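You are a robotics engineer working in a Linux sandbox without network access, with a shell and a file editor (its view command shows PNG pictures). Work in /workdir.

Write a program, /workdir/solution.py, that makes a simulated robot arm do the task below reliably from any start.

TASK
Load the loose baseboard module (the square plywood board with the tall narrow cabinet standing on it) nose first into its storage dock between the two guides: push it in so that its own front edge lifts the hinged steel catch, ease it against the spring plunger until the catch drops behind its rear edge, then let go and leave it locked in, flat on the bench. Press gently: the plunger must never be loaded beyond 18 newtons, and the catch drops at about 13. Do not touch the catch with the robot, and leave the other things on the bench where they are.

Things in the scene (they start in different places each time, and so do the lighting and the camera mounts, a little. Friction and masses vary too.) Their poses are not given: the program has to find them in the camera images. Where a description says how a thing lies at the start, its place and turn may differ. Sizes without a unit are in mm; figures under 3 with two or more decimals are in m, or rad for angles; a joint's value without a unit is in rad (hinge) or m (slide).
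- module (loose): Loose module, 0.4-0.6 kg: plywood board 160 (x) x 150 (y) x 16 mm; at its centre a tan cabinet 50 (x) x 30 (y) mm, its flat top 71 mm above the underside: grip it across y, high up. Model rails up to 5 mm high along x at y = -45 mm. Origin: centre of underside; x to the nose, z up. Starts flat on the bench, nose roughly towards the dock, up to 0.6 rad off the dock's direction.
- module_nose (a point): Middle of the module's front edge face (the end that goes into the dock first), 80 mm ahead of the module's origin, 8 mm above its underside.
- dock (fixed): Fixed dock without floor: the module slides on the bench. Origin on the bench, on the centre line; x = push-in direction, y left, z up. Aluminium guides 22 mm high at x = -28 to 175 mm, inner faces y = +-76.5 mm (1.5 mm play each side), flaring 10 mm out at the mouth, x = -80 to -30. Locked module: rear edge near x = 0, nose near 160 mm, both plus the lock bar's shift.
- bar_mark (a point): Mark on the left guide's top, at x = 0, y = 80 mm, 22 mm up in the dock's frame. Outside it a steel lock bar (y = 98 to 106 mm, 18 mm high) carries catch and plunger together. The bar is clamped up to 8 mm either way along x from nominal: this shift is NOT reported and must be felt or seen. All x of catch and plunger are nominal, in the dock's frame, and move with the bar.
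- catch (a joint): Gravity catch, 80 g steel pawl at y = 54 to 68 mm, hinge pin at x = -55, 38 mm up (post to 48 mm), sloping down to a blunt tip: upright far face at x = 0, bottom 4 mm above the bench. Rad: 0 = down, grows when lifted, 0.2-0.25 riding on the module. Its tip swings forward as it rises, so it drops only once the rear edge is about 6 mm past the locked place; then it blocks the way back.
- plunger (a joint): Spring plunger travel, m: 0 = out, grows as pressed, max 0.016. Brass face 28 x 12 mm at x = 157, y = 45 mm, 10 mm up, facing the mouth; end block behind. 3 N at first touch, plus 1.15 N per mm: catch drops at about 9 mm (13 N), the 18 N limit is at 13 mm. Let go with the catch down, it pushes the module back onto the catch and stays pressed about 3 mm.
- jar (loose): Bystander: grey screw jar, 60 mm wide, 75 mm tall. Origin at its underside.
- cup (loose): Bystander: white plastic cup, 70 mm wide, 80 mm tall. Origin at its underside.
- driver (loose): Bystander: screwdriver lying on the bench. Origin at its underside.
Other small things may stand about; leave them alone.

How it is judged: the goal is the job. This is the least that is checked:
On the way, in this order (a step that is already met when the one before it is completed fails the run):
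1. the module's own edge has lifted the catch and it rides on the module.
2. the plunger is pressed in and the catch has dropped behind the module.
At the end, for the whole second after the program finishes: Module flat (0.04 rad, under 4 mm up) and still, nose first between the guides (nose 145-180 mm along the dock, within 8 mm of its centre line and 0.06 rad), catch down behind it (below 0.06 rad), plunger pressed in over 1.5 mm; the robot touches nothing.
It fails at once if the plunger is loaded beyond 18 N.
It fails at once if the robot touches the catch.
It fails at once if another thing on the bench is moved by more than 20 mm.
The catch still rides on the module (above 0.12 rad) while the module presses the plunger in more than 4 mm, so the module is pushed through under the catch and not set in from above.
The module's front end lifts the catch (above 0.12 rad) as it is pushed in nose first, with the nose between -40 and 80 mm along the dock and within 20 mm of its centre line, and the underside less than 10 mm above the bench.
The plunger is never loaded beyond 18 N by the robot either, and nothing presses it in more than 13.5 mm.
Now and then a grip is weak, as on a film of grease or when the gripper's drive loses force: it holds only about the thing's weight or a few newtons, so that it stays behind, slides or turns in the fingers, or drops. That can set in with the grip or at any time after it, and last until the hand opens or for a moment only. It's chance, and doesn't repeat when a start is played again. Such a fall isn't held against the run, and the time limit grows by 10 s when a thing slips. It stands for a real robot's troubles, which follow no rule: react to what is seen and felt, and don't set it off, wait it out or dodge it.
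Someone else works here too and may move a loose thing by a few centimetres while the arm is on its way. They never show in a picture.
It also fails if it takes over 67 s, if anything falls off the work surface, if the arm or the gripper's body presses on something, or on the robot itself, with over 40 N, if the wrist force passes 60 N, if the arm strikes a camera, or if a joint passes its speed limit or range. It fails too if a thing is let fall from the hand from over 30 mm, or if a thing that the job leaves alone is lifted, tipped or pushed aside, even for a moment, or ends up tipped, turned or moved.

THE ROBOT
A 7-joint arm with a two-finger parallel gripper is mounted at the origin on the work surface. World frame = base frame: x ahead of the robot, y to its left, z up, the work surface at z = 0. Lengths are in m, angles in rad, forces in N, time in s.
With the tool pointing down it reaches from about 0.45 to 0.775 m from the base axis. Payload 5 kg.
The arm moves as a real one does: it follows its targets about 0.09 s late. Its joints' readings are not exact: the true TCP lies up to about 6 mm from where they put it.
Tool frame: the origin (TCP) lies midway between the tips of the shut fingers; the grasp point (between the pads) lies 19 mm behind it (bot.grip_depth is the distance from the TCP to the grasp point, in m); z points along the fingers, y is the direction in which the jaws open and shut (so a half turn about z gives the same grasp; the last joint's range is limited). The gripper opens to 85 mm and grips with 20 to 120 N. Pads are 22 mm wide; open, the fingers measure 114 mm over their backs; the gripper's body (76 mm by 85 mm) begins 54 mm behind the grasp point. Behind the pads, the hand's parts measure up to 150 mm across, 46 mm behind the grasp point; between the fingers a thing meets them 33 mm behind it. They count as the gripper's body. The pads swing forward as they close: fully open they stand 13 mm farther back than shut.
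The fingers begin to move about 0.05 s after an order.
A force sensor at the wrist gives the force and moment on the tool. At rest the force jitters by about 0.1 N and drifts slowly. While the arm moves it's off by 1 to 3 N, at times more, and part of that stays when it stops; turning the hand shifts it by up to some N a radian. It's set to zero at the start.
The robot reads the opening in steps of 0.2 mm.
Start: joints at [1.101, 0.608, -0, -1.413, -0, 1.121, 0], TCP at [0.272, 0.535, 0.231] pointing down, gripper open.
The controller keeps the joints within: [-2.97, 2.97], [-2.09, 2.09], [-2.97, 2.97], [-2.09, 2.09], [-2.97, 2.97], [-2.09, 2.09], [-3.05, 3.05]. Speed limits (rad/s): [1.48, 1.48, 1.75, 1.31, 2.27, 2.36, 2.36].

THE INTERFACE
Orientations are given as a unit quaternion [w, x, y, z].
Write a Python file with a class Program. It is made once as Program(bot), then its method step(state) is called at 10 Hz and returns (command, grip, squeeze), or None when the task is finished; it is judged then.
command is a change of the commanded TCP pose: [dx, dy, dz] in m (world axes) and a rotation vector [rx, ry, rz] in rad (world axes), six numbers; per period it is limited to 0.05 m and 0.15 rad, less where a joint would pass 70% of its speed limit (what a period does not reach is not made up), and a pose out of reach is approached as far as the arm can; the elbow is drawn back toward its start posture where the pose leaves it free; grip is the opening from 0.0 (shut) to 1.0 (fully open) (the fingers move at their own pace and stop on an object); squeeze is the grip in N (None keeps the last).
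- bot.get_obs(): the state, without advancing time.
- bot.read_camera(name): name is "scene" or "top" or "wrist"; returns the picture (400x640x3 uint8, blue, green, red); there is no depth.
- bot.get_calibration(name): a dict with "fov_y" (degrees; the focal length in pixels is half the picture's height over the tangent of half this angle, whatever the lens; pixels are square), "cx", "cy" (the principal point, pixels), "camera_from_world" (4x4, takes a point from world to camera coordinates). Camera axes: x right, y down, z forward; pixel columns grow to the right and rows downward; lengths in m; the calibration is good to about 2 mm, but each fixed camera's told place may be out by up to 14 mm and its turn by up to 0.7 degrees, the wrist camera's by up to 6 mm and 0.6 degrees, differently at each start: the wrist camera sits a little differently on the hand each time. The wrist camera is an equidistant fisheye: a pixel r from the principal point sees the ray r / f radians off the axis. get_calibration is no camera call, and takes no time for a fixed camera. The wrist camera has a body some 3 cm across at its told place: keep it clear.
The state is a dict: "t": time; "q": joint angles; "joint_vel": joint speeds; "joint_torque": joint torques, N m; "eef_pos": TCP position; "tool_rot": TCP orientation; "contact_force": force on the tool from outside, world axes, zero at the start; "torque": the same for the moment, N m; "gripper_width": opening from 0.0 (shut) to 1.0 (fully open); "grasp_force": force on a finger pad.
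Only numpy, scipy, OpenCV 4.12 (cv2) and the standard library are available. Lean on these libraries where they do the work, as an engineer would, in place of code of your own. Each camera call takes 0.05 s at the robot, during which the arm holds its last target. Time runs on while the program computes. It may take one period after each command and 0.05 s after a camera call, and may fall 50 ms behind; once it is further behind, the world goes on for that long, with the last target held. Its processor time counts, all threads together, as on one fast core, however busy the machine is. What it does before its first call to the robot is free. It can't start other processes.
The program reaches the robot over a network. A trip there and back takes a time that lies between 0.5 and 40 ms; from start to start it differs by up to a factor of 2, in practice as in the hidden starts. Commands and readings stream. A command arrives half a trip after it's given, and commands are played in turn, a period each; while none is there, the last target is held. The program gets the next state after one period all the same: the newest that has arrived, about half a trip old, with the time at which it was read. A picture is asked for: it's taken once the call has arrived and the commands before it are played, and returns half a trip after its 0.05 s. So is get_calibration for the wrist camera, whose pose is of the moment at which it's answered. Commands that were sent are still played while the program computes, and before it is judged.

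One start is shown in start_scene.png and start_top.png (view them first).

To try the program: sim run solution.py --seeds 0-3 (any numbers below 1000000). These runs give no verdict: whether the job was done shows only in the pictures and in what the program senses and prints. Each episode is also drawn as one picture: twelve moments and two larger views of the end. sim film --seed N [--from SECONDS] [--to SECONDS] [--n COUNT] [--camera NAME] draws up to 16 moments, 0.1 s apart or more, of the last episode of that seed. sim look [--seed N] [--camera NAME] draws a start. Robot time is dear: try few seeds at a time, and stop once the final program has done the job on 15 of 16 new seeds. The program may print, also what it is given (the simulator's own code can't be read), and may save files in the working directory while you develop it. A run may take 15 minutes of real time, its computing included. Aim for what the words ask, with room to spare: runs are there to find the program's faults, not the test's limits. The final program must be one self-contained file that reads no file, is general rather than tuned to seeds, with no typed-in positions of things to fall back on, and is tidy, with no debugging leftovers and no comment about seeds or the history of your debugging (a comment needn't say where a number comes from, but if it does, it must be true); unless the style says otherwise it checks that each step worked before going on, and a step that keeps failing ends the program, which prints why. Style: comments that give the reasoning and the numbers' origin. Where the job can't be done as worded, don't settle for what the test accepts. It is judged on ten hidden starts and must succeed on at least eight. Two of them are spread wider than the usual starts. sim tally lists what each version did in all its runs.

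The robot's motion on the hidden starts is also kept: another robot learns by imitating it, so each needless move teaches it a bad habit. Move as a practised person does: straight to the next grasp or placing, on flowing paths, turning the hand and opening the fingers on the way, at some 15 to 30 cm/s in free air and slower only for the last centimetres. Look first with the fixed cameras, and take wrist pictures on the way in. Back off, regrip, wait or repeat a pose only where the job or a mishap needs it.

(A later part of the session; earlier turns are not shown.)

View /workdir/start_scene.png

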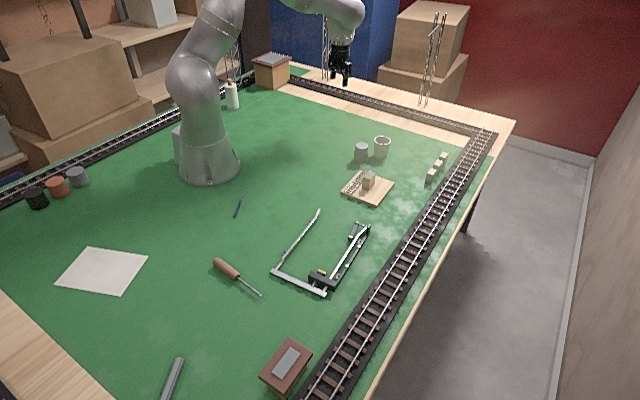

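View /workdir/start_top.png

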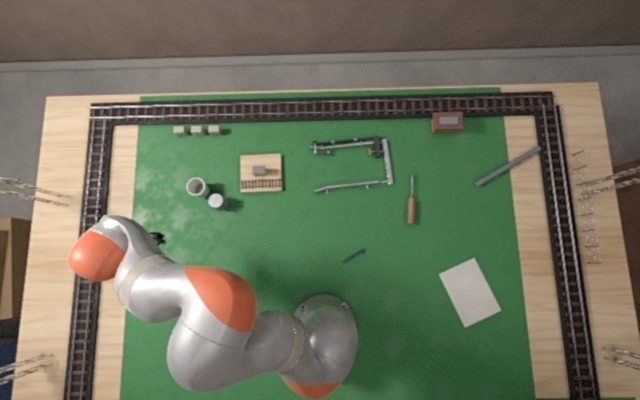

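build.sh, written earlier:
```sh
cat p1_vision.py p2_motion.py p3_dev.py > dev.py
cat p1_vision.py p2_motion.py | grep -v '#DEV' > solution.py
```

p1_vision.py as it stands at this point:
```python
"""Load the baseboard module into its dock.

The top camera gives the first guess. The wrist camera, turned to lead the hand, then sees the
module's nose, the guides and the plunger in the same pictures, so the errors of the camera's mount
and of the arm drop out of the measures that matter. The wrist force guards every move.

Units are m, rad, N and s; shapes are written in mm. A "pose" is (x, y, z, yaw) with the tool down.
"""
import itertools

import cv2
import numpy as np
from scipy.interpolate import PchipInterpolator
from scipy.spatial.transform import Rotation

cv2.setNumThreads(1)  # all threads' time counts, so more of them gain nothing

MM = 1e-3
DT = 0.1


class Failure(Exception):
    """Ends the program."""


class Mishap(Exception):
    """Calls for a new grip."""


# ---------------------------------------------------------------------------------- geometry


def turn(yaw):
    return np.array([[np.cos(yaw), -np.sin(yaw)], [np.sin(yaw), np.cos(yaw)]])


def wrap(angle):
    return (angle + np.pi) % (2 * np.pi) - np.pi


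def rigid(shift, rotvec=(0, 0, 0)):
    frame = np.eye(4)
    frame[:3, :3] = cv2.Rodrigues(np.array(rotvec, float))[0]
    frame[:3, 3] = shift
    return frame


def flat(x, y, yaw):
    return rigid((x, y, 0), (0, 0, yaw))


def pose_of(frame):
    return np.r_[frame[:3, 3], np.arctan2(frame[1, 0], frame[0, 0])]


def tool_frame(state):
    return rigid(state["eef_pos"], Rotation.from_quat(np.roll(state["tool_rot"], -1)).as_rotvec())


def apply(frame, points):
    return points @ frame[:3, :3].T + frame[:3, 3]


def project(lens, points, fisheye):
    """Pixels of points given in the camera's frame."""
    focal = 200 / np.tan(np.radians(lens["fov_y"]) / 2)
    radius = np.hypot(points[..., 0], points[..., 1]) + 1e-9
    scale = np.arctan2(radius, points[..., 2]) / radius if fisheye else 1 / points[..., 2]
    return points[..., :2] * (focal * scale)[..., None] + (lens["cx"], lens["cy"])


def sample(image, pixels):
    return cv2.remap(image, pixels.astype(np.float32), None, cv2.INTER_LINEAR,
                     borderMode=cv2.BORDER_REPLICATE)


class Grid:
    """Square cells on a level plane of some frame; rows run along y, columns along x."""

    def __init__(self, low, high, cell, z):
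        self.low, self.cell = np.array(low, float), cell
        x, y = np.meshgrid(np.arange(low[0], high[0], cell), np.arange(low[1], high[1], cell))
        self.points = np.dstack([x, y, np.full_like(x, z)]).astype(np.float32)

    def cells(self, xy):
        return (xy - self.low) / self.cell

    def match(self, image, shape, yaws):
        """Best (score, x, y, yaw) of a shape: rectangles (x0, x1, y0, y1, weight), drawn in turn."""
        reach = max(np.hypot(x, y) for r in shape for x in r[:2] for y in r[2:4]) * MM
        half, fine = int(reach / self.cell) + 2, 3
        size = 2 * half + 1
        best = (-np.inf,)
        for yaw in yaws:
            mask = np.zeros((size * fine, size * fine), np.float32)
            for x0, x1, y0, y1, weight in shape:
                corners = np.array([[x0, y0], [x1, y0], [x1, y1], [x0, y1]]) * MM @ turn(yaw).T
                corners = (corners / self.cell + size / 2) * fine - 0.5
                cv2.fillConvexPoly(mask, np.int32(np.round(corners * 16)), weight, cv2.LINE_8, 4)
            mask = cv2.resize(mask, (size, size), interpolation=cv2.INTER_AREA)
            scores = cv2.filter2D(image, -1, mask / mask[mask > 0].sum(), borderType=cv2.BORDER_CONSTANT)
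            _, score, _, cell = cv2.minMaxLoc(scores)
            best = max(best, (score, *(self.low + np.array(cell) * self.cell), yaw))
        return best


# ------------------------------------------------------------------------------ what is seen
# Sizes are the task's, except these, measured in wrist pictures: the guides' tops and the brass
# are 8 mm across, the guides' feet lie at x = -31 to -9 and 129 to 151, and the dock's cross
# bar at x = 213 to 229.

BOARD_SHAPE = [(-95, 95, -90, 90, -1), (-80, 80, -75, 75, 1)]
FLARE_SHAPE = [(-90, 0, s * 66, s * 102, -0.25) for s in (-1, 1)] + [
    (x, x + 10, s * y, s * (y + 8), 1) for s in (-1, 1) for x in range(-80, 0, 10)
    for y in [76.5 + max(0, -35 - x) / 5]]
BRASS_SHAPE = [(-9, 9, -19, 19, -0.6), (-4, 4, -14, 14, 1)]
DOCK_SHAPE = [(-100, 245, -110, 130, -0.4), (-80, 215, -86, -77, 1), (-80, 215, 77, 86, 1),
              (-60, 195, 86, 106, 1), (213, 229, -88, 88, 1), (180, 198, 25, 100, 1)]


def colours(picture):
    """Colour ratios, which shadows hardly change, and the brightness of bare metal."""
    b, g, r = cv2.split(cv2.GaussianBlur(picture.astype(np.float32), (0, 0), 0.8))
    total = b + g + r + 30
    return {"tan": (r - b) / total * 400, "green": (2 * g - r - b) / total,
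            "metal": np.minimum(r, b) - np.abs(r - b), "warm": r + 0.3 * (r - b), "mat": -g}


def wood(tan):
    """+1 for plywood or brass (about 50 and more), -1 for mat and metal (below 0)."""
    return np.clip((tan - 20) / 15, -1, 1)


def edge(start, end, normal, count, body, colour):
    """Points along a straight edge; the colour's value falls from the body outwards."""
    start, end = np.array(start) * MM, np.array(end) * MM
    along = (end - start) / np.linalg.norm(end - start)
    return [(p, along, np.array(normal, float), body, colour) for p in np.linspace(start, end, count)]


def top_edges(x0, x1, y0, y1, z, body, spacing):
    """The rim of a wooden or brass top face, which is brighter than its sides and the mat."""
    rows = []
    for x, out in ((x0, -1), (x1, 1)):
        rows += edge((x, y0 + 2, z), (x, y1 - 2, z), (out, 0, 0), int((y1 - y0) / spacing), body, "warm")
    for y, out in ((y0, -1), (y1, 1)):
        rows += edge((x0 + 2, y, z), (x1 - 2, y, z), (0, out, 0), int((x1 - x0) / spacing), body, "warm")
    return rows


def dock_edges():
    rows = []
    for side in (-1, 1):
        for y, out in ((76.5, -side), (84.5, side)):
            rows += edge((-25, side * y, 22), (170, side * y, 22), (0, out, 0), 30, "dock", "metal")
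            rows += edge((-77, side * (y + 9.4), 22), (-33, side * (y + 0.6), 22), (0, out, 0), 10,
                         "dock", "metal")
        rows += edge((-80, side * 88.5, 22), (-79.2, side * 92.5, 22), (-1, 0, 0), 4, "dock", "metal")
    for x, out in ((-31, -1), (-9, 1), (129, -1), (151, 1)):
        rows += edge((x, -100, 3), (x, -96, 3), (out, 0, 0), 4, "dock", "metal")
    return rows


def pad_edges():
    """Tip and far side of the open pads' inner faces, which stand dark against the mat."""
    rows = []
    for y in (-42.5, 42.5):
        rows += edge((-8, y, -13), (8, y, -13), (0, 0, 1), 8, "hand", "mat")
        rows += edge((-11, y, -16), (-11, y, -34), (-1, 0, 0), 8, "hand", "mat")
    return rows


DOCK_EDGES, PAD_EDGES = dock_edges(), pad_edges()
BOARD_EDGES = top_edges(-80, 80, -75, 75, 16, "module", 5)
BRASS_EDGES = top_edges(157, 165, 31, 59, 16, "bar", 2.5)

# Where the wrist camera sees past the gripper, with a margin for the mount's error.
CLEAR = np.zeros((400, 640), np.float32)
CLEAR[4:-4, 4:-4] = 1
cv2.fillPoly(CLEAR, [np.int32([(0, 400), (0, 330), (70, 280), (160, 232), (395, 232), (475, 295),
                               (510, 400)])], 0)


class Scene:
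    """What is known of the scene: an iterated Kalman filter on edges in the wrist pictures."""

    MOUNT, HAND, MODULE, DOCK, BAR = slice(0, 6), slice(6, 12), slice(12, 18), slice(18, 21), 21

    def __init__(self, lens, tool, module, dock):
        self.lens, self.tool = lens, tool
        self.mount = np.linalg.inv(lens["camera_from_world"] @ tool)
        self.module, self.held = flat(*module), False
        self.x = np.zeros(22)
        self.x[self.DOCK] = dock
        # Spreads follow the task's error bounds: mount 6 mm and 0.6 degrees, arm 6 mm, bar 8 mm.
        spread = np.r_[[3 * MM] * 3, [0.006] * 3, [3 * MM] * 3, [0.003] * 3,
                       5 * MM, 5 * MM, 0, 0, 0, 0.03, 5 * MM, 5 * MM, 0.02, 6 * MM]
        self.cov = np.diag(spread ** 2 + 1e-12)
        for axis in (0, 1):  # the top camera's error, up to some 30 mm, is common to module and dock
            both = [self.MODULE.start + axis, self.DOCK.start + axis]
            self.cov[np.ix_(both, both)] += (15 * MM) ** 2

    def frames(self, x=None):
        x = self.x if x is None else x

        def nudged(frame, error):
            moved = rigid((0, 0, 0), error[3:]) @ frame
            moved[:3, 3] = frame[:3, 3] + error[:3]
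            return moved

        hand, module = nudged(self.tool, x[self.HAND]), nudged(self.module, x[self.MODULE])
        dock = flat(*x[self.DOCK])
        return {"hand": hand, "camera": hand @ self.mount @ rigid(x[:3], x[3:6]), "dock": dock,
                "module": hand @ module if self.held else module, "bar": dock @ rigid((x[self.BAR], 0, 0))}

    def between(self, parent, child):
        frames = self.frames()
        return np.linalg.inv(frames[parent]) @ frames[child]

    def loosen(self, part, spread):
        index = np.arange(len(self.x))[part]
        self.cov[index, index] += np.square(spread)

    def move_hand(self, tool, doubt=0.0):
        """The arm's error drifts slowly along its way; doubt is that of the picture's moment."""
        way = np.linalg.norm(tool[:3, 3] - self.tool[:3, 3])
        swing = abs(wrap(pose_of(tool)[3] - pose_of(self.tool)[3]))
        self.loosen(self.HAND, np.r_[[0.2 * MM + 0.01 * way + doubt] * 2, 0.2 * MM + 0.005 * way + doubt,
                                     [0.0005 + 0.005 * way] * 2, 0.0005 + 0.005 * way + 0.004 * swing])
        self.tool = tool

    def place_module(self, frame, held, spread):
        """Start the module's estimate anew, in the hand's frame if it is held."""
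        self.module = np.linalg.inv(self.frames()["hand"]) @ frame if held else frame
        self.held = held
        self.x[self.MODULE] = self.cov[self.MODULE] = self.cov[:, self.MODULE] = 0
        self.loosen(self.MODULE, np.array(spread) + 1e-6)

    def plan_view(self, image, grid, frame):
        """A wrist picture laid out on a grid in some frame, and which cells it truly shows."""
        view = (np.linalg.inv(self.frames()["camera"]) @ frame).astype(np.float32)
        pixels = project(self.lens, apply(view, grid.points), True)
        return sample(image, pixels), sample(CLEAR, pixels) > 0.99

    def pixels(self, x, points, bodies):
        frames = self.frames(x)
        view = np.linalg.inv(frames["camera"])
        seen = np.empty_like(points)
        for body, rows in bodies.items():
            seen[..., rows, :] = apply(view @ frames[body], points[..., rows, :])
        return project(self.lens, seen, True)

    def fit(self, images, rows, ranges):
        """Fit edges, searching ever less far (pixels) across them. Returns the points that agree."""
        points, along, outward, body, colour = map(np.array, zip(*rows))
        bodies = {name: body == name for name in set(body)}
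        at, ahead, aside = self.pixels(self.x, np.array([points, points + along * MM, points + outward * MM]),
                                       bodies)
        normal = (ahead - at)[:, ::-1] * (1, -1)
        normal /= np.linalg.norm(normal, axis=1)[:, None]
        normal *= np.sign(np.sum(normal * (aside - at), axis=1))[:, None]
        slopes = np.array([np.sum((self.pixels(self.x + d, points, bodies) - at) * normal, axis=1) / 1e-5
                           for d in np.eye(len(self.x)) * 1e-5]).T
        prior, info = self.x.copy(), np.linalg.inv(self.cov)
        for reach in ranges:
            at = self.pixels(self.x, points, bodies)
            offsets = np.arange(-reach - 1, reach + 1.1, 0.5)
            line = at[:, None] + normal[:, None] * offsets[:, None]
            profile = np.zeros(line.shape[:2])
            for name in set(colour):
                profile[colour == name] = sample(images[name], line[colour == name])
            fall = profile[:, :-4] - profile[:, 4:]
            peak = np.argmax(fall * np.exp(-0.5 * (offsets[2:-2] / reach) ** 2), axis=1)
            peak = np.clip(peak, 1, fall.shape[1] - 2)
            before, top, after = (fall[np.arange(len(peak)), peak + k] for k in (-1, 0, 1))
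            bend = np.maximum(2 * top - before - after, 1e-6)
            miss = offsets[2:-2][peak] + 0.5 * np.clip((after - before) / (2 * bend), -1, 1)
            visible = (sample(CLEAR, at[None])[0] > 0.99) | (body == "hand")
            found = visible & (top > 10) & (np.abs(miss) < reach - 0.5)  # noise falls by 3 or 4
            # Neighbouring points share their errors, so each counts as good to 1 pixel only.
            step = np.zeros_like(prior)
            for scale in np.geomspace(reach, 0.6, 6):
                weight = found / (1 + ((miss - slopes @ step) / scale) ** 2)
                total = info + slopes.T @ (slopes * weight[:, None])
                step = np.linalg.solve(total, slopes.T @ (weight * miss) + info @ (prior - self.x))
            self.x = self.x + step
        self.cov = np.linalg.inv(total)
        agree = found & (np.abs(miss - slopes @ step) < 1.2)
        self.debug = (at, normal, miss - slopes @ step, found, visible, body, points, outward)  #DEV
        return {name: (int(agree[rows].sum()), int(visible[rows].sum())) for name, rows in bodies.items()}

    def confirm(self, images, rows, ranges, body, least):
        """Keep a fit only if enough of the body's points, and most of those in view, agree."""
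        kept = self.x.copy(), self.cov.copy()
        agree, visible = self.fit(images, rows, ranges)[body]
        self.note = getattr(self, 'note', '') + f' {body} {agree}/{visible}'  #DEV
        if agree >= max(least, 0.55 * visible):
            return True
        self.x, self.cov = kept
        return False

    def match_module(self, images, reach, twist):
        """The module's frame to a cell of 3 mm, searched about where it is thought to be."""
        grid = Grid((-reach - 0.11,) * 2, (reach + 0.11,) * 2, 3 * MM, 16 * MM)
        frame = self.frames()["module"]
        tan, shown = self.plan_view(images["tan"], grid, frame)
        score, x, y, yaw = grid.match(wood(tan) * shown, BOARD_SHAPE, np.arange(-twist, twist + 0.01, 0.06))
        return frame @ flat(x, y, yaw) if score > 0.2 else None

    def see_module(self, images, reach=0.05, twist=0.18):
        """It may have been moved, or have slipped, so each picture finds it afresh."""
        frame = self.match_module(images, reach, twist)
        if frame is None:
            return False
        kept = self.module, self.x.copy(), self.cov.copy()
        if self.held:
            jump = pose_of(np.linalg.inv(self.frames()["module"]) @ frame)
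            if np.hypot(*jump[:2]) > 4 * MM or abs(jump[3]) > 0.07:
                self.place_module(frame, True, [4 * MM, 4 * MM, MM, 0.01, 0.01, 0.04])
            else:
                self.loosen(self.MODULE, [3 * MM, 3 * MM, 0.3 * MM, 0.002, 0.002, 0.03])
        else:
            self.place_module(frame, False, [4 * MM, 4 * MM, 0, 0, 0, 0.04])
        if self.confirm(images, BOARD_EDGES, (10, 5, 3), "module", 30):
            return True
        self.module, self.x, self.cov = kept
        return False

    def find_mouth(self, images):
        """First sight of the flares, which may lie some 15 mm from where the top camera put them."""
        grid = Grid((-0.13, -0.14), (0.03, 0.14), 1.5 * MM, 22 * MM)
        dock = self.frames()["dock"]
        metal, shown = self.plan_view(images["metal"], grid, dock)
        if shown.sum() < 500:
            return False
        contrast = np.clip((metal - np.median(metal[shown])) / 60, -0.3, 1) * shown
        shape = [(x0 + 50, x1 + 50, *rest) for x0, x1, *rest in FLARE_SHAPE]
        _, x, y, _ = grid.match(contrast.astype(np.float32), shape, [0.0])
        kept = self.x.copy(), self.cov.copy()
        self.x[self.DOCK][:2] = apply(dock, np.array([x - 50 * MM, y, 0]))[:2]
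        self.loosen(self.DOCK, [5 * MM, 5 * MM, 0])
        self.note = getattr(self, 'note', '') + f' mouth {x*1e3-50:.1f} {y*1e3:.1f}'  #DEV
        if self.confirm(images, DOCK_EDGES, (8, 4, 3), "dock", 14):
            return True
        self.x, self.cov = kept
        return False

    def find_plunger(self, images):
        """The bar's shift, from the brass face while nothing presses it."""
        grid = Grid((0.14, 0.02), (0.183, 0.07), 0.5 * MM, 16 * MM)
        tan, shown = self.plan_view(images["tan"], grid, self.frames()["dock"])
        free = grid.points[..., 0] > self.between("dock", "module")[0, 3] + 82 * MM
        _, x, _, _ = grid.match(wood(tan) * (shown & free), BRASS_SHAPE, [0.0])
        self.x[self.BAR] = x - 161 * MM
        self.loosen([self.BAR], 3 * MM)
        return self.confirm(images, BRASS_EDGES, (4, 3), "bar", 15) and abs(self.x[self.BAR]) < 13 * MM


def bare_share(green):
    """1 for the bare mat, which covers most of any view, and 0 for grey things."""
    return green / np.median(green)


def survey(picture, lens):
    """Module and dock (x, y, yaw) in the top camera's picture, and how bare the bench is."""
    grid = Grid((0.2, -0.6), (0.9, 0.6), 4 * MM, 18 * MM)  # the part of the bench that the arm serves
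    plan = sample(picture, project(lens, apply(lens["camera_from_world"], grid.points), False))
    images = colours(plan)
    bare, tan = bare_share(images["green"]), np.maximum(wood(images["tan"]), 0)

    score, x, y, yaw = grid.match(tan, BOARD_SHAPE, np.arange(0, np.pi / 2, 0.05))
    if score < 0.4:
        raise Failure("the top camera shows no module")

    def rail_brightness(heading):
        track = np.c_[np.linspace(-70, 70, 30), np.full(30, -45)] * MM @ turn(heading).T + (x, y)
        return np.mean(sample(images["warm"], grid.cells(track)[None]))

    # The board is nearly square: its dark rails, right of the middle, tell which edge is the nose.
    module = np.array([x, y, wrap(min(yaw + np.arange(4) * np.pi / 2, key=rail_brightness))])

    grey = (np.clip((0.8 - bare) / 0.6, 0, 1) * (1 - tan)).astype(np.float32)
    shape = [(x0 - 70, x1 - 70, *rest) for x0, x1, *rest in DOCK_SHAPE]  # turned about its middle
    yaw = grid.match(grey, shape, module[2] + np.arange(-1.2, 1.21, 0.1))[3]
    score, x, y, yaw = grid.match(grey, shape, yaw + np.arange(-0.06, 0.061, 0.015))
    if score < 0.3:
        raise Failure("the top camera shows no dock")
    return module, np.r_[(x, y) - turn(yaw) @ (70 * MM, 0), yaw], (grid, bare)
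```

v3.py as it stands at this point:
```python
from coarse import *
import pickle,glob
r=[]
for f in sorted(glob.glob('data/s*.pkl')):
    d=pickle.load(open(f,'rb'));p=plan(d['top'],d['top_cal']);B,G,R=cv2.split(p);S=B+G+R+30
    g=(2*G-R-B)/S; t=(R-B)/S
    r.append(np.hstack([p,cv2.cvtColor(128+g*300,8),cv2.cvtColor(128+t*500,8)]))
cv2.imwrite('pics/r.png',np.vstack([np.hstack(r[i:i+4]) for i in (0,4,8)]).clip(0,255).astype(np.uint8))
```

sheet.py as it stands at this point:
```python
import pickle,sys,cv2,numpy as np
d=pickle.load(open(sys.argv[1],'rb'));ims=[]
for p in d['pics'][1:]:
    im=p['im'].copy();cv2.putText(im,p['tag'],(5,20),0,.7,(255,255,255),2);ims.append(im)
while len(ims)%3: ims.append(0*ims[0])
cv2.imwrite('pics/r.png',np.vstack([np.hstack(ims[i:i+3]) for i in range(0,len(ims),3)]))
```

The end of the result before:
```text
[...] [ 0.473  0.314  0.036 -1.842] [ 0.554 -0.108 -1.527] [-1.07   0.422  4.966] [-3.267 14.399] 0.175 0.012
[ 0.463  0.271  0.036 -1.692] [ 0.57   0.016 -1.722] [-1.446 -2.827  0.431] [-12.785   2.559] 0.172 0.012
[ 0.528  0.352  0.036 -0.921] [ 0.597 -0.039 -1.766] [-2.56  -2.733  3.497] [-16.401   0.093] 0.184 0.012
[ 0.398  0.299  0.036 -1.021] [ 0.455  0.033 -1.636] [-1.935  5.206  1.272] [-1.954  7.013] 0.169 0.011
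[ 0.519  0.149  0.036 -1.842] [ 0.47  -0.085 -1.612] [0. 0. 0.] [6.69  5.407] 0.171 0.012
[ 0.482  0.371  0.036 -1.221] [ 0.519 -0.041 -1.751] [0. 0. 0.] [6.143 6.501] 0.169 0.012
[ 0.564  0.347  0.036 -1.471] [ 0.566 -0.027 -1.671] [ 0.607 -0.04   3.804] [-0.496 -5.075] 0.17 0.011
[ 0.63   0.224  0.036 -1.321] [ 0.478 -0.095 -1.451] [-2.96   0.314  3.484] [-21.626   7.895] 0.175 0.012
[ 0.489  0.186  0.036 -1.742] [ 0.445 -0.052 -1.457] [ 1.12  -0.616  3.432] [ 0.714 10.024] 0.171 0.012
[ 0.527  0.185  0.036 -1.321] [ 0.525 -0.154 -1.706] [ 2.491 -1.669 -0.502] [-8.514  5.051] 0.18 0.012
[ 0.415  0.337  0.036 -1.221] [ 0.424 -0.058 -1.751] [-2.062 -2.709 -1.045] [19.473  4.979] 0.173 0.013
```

```bash
cd /workdir; python3 - <<'E'
s=open('p1_vision.py').read()
s=s.replace('''"mat": -g}''','''"dark": -np.minimum(g, np.median(g[::8, ::8]))}''').replace('"hand", "mat")','"hand", "dark")')
open('p1_vision.py','w').write(s)
E
sh build.sh; cat > t1.py <<'E'
import pickle,glob,time,numpy as np
from dev import *
from dev import _P
np.set_printoptions(precision=3,suppress=True)
for f in sorted(glob.glob('data/s*.pkl')):
    d=pickle.load(open(f,'rb'))
    class B:
        get_obs=lambda s:d['obs'];read_camera=lambda s,n:d[n];get_calibration=lambda s,n:d[n+'_cal']
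    p=_P(B());p.first_look();print(p.scene.x[:6]*1e3,p.scene.note)
E
python3 t1.py; sim run dev.py --seeds 1
```

```text
[ 2.753 -1.572  3.02   1.075  2.667  0.934]  hand 31/32
[-1.073  0.428  4.958  0.608  0.752  1.776]  hand 32/32
[-1.446 -2.826  0.43   1.537 -2.353 -1.774]  hand 32/32
[-2.565 -2.739  3.514  1.924  0.846  3.624]  hand 29/32
[-1.934  5.212  1.267 -2.73  -1.104 -1.666]  hand 25/32
[0. 0. 0. 0. 0. 0.]  hand 17/32
[0. 0. 0. 0. 0. 0.]  hand 18/32
[ 0.603 -0.038  3.794  0.556  1.067  0.969]  hand 32/32
[-2.955  0.323  3.456  0.266 -0.739  0.903]  hand 30/32
[ 1.121 -0.612  3.444  0.713 -0.268 -3.269]  hand 32/32
[ 2.485 -1.673 -0.418  0.663  2.143  1.622]  hand 32/32
[-2.029 -2.62  -0.772  1.244 -1.685 -0.169]  hand 27/32
seed 1: ran (14.27 s, 0.17 s of it while the program computed)
  peaks (forces smoothed over 0.04 s; joint_speed as a share of its limit): {'wrist_N': 12.79, 'joint_speed': 0.37}
  printed:
    pic  0.33 mod[-215.7   47.5  0.0 -315.0] trav -362.7 slip 0.0 F [0. 0. 0.] inhand [-193.9  382.9  231.3] hand 31/32
    pic  2.29 mod[-210.6   45.3  0.0 -321.0] trav -357.5 slip 0.0 F [ 4.9  1.5 -0.7] inhand [115.5   0.4 153.2] module 91/91
    pic  2.97 mod[-209.3   46.9 -0.0 -323.7] trav -356.2 slip 0.0 F [ 0.7  0.  -2.6] inhand [  4.9  -6.  109.9] module 74/75
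    pic  3.63 mod[-208.5   47.7  0.0 -321.9] trav -355.4 slip 0.0 F [-0.5  0.2 -3.6] inhand [-0.4 -0.6 50. ] module 62/62
    path gap0 111 min 24 len 0.119 start [-0.288  0.047 -0.322]
    pic  4.50 mod[-208.1   47.4  0.0 -321.9] trav -355.0 slip 0.0 F [0. 0. 0.] inhand [-0.1 -0.2 36. ] module 60/60
    pic  5.08 mod[-169.5   26.3  2.8 -263.1] trav -317.6 slip 0.0 F [  5.1  -3.2 -11.6] inhand [-0.1 -0.2 36. ] module 60/60
    pic  5.74 mod[-105.1    0.5  2.9   -4.0] trav -261.9 slip 0.1 F [  1.7  -0.5 -11.2] inhand [-0.1 -0.2 36.1] module 59/60 mouth -91.5 2.5 dock 10/107
    6.2 s: the dock's mouth isn't seen.
    pic  6.21 mod[ -88.1   -0.1  0.0    0.2] trav -245.1 slip 0.1 F [  0.   -0.4 -11.4] inhand [-0.1 -0.2 38.6] module 60/60 mouth -90.0 2.5 dock 13/99
    pic  6.58 mod[ -86.8    0.2 -0.0   -0.1] trav -243.8 slip 0.1 F [-0.4 -0.8 -6.8] inhand [-0.1 -0.1 39. ] module 60/60
    pic  7.35 mod[ -86.3    0.2  0.0    0.2] trav -243.3 slip 0.1 F [0. 0. 0.] inhand [-0.  -0.3 36.2] module 60/60
    7.5 s: the dock's mouth isn't seen.
    pic  7.52 mod[ -86.3    0.1  0.0   -0.2] trav -243.3 slip 0.1 F [ -0.2   2.3 -14.4] inhand [-0.  -0.3 37.1] module 60/60 mouth -88.5 2.5 dock 10/95
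    pic  7.88 mod[ -85.5    0.3  0.0   -0.0] trav -242.5 slip 0.1 F [  0.    2.6 -10.4] inhand [ 0.  -0.2 37.6] module 60/60
    pic  8.66 mod[ -85.1    0.4 -0.0    0.1] trav -242.1 slip 0.1 F [0. 0. 0.] inhand [ 0.  -0.3 36.2] module 60/60
    8.8 s: the dock's mouth isn't seen.
    pic  8.82 mod[ -85.1    0.3  0.0    0.1] trav -242.1 slip 0.0 F [  0.3   2.3 -14.6] inhand [-0.  -0.4 37.1] module 60/60 mouth -87.0 2.5 dock 9/97
    pic  9.19 mod[ -84.5    0.4  0.0    0.4] trav -241.5 slip 0.0 F [  0.    2.4 -10.7] inhand [ 0.  -0.1 37.7] module 60/60
    pic  9.97 mod[ -84.2    0.6 -0.0    0.2] trav -241.2 slip 0.0 F [0. 0. 0.] inhand [ 0.  -0.3 36.2] module 60/60
    10.1 s: the dock's mouth isn't seen.
    pic 10.13 mod[ -84.2    0.4  0.0    0.1] trav -241.2 slip 0.0 F [  0.2   2.5 -14.3] inhand [-0.  -0.3 37.1] module 60/60 mouth -87.0 2.5 dock 8/98
    pic 10.50 mod[ -83.7    0.5  0.0   -0.2] trav -240.7 slip 0.0 F [  0.3   2.6 -10.3] inhand [ 0.  -0.1 37.7] module 60/60
    pic 11.28 mod[ -83.5    0.7  0.0    0.1] trav -240.5 slip 0.0 F [0. 0. 0.] inhand [ 0.  -0.3 36.2] module 60/60
    11.4 s: the dock's mouth isn't seen.
    pic 11.44 mod[ -83.5    0.6  0.0   -0.0] trav -240.5 slip 0.1 F [  0.7   2.3 -14.4] inhand [-0.  -0.3 37.1] module 60/60 mouth -85.5 2.5 dock 10/95
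    pic 11.81 mod[ -83.0    0.7  0.0   -0.1] trav -240.0 slip 0.1 F [  0.3   2.3 -10.5] inhand [-0.  -0.2 37.7] module 60/60
    pic 12.58 mod[ -82.8    0.9 -0.0    0.0] trav -239.8 slip 0.1 F [0. 0. 0.] inhand [ 0.  -0.3 36.2] module 60/60
    12.8 s: the dock's mouth isn't seen.
    pic 12.75 mod[ -82.9    0.8  0.0   -0.5] trav -239.8 slip 0.0 F [  0.4   1.8 -14.1] inhand [ 0.  -0.4 37.1] module 60/60 mouth -85.5 2.5 dock 11/97
    Stopped: six tries have failed.
    /workdir/data/r_218154_10237.pkl bar 0.0 q7max 1.83 q4min -1.81
seed 1 drawn, picture: /workdir/pics/film_17_1.png
1 run
```

```bash
cd /workdir; cat > show.py <<'E'
import pickle,sys,glob,os,cv2,numpy as np
f=sys.argv[1] if sys.argv[1]!='last' else max(glob.glob('data/r_*'),key=os.path.getmtime)
d=pickle.load(open(f,'rb'));P=[p for p in d['pics'] if p['n']=='wrist'];out=[]
for i in map(int,sys.argv[2:]):
    p=P[i];im=cv2.resize(p['im'],None,fx=1.5,fy=1.5,interpolation=cv2.INTER_CUBIC)
    if p.get('debug'):
        at,n,m,f,v,b=p['debug'][:6]
        for a,mm,ff,vv in zip(at,m,f,v):
            if vv: cv2.circle(im,tuple(np.int32((a*1.5+.25)*16)),16,(255,0,0) if not ff else (0,0,255) if abs(mm)>1.2 else (0,255,255),-1,16,4)
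    cv2.putText(im,'%.2f'%p['t'],(5,25),0,.8,(255,255,255),2);out.append(im)
if len(out)%2: out.append(0*out[0])
cv2.imwrite('pics/r.png',np.vstack([np.hstack(out[i:i+2]) for i in range(0,len(out),2)]))
E
python3 show.py last 1 4 6 7
cat > tr.py <<'E'
import pickle,sys,glob,os,numpy as np
f=sys.argv[1] if sys.argv[1]!='last' else max(glob.glob('data/r_*'),key=os.path.getmtime)
d=pickle.load(open(f,'rb'));L=d['log'];np.set_printoptions(precision=1,suppress=True,linewidth=200,floatmode='fixed')
dk=L[-1]['dock'];c,s=np.cos(dk[2]),np.sin(dk[2]);R=np.array([[c,s,0],[-s,c,0],[0,0,1]]);o=np.r_[dk[:2],0]
for a,b in zip(L,L[1:]):
    if float(sys.argv[2])<=b['t']<=float(sys.argv[3]): print('%.2f'%b['t'],'p',R@(b['eef_pos']-o)*1e3,'c',R@(b['cmd'][:3]-o)*1e3,'v %3.0f'%(np.linalg.norm(b['eef_pos']-a['eef_pos'])/(b['t']-a['t'])*1e3),'F',R@b['contact_force'],'M',R@b['torque']*10,'w %.1f g %.0f cpu %.0f'%(b['gripper_width']*85,b['grasp_force'],b['cpu']*1e3))
E
python3 tr.py last 0 7
```

View /workdir/pics/r.png

```text
0.42 p [-684.2 -134.5  231.3] c [-680.2 -132.6  230.1] v   0 F [-0.4 -0.1  0.1] M [ 0.0  0.1 -0.3] w 85.1 g 0 cpu 0
0.53 p [-683.1 -134.0  230.9] c [-672.5 -129.0  228.6] v  13 F [-1.1 -0.1  0.4] M [-0.2  0.5  0.1] w 85.1 g 0 cpu 0
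0.62 p [-679.1 -132.2  229.9] c [-660.2 -123.2  226.5] v  45 F [-1.6 -0.1  0.1] M [-0.2  0.6 -0.1] w 85.1 g 0 cpu 0
0.72 p [-671.1 -128.4  228.3] c [-643.9 -115.6  223.9] v  90 F [-1.1 -0.6 -1.4] M [-0.3  0.6  0.1] w 85.1 g 0 cpu 1
0.82 p [-658.7 -122.5  226.2] c [-625.5 -107.0  220.8] v 139 F [-1.0 -0.7 -0.2] M [-0.2  0.3  0.0] w 85.1 g 0 cpu 0
0.93 p [-642.5 -114.9  223.6] c [-606.7  -98.2  217.3] v 181 F [-1.0 -1.0 -0.7] M [-0.2  0.2 -0.0] w 85.1 g 0 cpu 0
1.02 p [-624.3 -106.3  220.5] c [-587.9  -89.4  213.3] v 204 F [-0.3 -0.8  0.1] M [0.0 0.1 0.1] w 85.1 g 0 cpu 0
1.12 p [-605.5  -97.5  216.9] c [-569.1  -80.6  208.8] v 210 F [-0.3 -0.5 -0.2] M [ 0.1 -0.1 -0.1] w 85.1 g 0 cpu 0
1.23 p [-586.7  -88.7  212.9] c [-550.3  -71.8  204.0] v 211 F [-0.4 -1.1  0.2] M [ 0.0 -0.1  0.1] w 85.1 g 0 cpu 0
1.32 p [-568.0  -79.9  208.5] c [-531.5  -63.0  198.9] v 212 F [-0.5  0.0  0.6] M [ 0.2 -0.1  0.1] w 85.1 g 0 cpu 0
1.43 p [-549.2  -71.1  203.6] c [-512.7  -54.2  193.4] v 213 F [-0.7  1.3 -0.5] M [-0.0  0.0  0.2] w 85.1 g 0 cpu 0
1.52 p [-530.4  -62.3  198.5] c [-493.9  -45.4  187.6] v 214 F [-0.4 -0.2  0.3] M [0.1 0.1 0.1] w 85.1 g 0 cpu 0
1.62 p [-511.6  -53.5  193.0] c [-475.2  -36.6  181.6] v 215 F [-1.1 -1.0 -0.5] M [-0.0 -0.1 -0.1] w 85.1 g 0 cpu 1
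1.73 p [-492.8  -44.7  187.2] c [-456.4  -27.8  175.3] v 215 F [-0.4 -1.5 -0.1] M [ 0.0  0.0 -0.1] w 85.1 g 0 cpu 0
1.82 p [-474.0  -35.9  181.1] c [-437.6  -19.0  168.8] v 216 F [-1.2 -0.2  1.2] M [-0.1 -0.0 -0.0] w 85.1 g 0 cpu 0
1.93 p [-455.3  -27.1  174.9] c [-418.8  -10.2  162.2] v 217 F [-0.4  0.1  0.4] M [-0.0 -0.1  0.0] w 85.1 g 0 cpu 0
2.02 p [-436.5  -18.3  168.4] c [-400.0   -1.4  155.3] v 217 F [-0.6 -0.9 -0.3] M [-0.0  0.1 -0.0] w 85.1 g 0 cpu 0
2.12 p [-417.7   -9.5  161.7] c [-381.2    7.4  148.4] v 218 F [-1.9 -1.0  0.2] M [ 0.1  0.0 -0.2] w 85.1 g 0 cpu 0
2.23 p [-398.9   -0.7  154.8] c [-360.6   15.7  141.5] v 219 F [-1.5  1.3 -0.1] M [ 0.0  0.1 -0.1] w 85.1 g 0 cpu 26
2.39 p [-377.6    9.0  147.1] c [-340.2   24.1  134.5] v 148 F [-4.4 -1.3  1.6] M [-0.8  2.0  0.1] w 85.1 g 0 cpu 0
2.49 p [-359.4   16.5  141.0] c [-321.6   31.9  127.5] v 206 F [-1.9 -0.3  0.1] M [-0.2  0.3 -0.2] w 85.1 g 0 cpu 0
2.59 p [-339.4   24.7  134.1] c [-306.8   38.3  120.4] v 227 F [-1.7 -0.3 -0.1] M [-0.0 -0.2 -0.0] w 85.1 g 0 cpu 1
2.69 p [-321.2   32.2  127.0] c [-296.8   42.7  113.1] v 209 F [ 0.0 -0.4  0.6] M [ 0.0 -0.3 -0.2] w 85.1 g 0 cpu 0
2.79 p [-306.8   38.4  119.9] c [-291.4   45.1  103.9] v 172 F [-0.3 -0.3  0.9] M [ 0.2 -0.4 -0.2] w 85.1 g 0 cpu 0
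2.89 p [-297.0   42.7  112.3] c [-289.6   46.5   93.1] v 131 F [-0.5 -0.5  0.7] M [ 0.1 -0.5 -0.3] w 85.1 g 0 cpu 28
3.07 p [-291.1   45.4  101.9] c [-289.3   47.0   82.1] v  71 F [-1.4 -1.1  1.9] M [-0.2  0.1 -0.2] w 85.1 g 0 cpu 1
3.17 p [-289.8   46.5   92.3] c [-289.2   47.4   72.0] v  97 F [-0.8 -0.7  0.4] M [-0.0 -0.0 -0.1] w 85.1 g 0 cpu 0
3.27 p [-289.3   47.1   81.6] c [-289.2   47.5   62.8] v 108 F [-1.2 -0.6 -0.4] M [ 0.2  0.0 -0.2] w 85.1 g 0 cpu 0
3.37 p [-289.2   47.4   71.5] c [-289.2   47.6   52.7] v 100 F [-1.3 -1.0 -0.2] M [ 0.0  0.0 -0.3] w 85.1 g 0 cpu 0
3.47 p [-289.2   47.6   62.0] c [-289.2   47.7   43.7] v  95 F [-1.1 -0.3  0.4] M [ 0.1 -0.0  0.0] w 85.1 g 0 cpu 1
3.57 p [-289.1   47.6   52.3] c [-289.2   47.9   37.9] v  97 F [-1.0 -1.1 -0.9] M [ 0.0 -0.0 -0.1] w 85.1 g 0 cpu 20
3.73 p [-289.1   47.7   42.7] c [-289.2   48.1   36.7] v  57 F [-1.3 -0.4  0.5] M [-0.1 -0.0 -0.2] w 85.1 g 0 cpu 0
3.83 p [-289.2   47.8   38.4] c [-289.2   48.1   36.7] v  43 F [-1.3 -0.7 -1.1] M [-0.0  0.1 -0.2] w 85.1 g 0 cpu 0
3.93 p [-289.2   48.0   36.8] c [-289.2   48.1   36.7] v  16 F [-1.3 -0.7 -0.1] M [-0.0  0.1 -0.1] w 81.6 g 0 cpu 0
4.03 p [-289.2   48.0   36.7] c [-289.2   48.1   36.7] v   2 F [-0.9 -0.7  0.3] M [-0.1  0.0 -0.3] w 68.4 g 0 cpu 0
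4.13 p [-289.2   48.0   36.7] c [-289.2   48.1   36.7] v   0 F [-1.2 -0.6  0.1] M [-0.1  0.1 -0.2] w 53.9 g 0 cpu 0
4.23 p [-289.2   48.0   36.7] c [-289.2   48.1   36.7] v   0 F [-0.9 -0.6  0.4] M [-0.0  0.0 -0.2] w 38.6 g 0 cpu 0
4.33 p [-289.2   48.3   36.9] c [-289.2   48.1   36.7] v   3 F [-1.0 -0.5  8.2] M [-0.6 -0.5 -0.4] w 29.0 g 90 cpu 0
4.43 p [-289.2   48.3   36.9] c [-287.5   47.3   38.4] v   0 F [-0.7 -0.5  6.9] M [-0.4 -1.1 -0.3] w 29.0 g 90 cpu 30
4.60 p [-288.9   47.9   37.1] c [-281.4   43.8   39.9] v   3 F [-1.6 -0.4 -4.8] M [ 0.1  0.7 -0.3] w 29.0 g 89 cpu 0
4.70 p [-286.6   46.5   38.3] c [-271.0   38.0   39.9] v  30 F [-1.9  0.1 -4.8] M [ 0.5  1.3 -0.1] w 29.0 g 89 cpu 0
4.80 p [-280.2   43.0   39.5] c [-256.3   30.0   39.9] v  74 F [-2.5  0.5 -3.7] M [ 0.8  1.3 -0.1] w 29.0 g 89 cpu 0
4.90 p [-269.5   37.1   39.7] c [-238.3   20.9   39.9] v 123 F [-2.6 -0.2 -4.4] M [ 0.7  1.4 -0.4] w 29.0 g 89 cpu 0
5.00 p [-254.6   29.2   39.7] c [-224.1   14.2   39.9] v 168 F [-1.6 -1.1 -3.9] M [ 0.3  1.1 -0.3] w 29.0 g 89 cpu 20
5.17 p [-235.7   19.6   39.8] c [-212.1    9.1   39.9] v 121 F [-3.7  0.4 -4.3] M [ 1.1  3.0 -0.4] w 29.0 g 89 cpu 0
5.28 p [-223.5   13.9   39.7] c [-202.2    5.5   39.9] v 135 F [-0.2 -0.4 -4.8] M [-0.2 -0.1 -0.2] w 29.0 g 89 cpu 0
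5.38 p [-211.6    9.0   39.8] c [-194.2    3.1   39.9] v 129 F [-0.3 -1.3 -5.5] M [-0.5 -0.6  0.0] w 29.0 g 89 cpu 0
5.47 p [-201.9    5.4   39.8] c [-187.7    1.6   39.9] v 104 F [-0.6 -1.0 -4.8] M [-0.2 -0.2 -0.1] w 29.0 g 89 cpu 0
5.58 p [-194.0    3.0   39.8] c [-180.8    0.9   39.9] v  83 F [-0.5 -0.5 -4.5] M [-0.2 -0.1 -0.1] w 29.0 g 89 cpu 1
5.67 p [-187.2    1.6   39.8] c [-175.1    0.9   39.8] v  69 F [-1.5 -0.5 -4.5] M [-0.1  0.3 -0.2] w 29.0 g 89 cpu 26
5.84 p [-179.8    0.8   39.8] c [-172.6    0.9   39.7] v  45 F [-1.9 -0.4 -4.4] M [-0.0  1.2 -0.1] w 29.0 g 89 cpu 0
5.94 p [-175.3    0.8   39.7] c [-169.3    0.9   39.7] v  45 F [-0.6 -0.9 -4.4] M [ 0.1 -0.6 -0.3] w 29.0 g 89 cpu 1
6.04 p [-172.3    0.8   39.6] c [-169.0    0.9   39.7] v  30 F [-0.9 -0.5 -4.2] M [ 0.0  0.1 -0.1] w 29.0 g 89 cpu 0
6.14 p [-169.6    0.8   39.6] c [-169.0    0.9   39.7] v  26 F [-0.6 -0.9 -4.6] M [ 0.0 -0.4 -0.1] w 29.0 g 89 cpu 26
6.31 p [-169.0    0.8   39.6] c [-169.0    0.9   39.7] v   4 F [-1.1 -0.6  0.4] M [ 0.2 -0.1 -0.3] w 32.4 g 0 cpu 0
6.41 p [-169.0    0.9   39.7] c [-169.0    0.9   39.7] v   1 F [-1.1 -1.2  0.0] M [ 0.0 -0.0 -0.4] w 47.1 g 0 cpu 0
6.51 p [-169.0    0.9   39.7] c [-169.0    0.9   38.9] v   0 F [-1.2 -0.8 -0.0] M [-0.1  0.3 -0.0] w 54.9 g 0 cpu 33
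6.67 p [-169.0    0.9   39.5] c [-169.1    1.0   37.4] v   1 F [-1.1 -1.0 -0.0] M [-0.1 -0.0 -0.1] w 55.1 g 0 cpu 0
6.78 p [-169.0    0.9   38.7] c [-169.1    1.0   36.7] v   8 F [-1.1 -0.9  0.2] M [-0.1  0.1 -0.1] w 55.1 g 0 cpu 0
6.88 p [-169.1    1.0   37.5] c [-169.1    1.0   36.7] v  12 F [-1.3 -0.5 -0.0] M [-0.0 -0.1 -0.1] w 55.1 g 0 cpu 0
6.97 p [-169.1    1.0   36.8] c [-169.1    1.0   36.7] v   7 F [-1.2 -0.7 -0.1] M [ 0.1  0.1 -0.0] w 51.4 g 0 cpu 1
```

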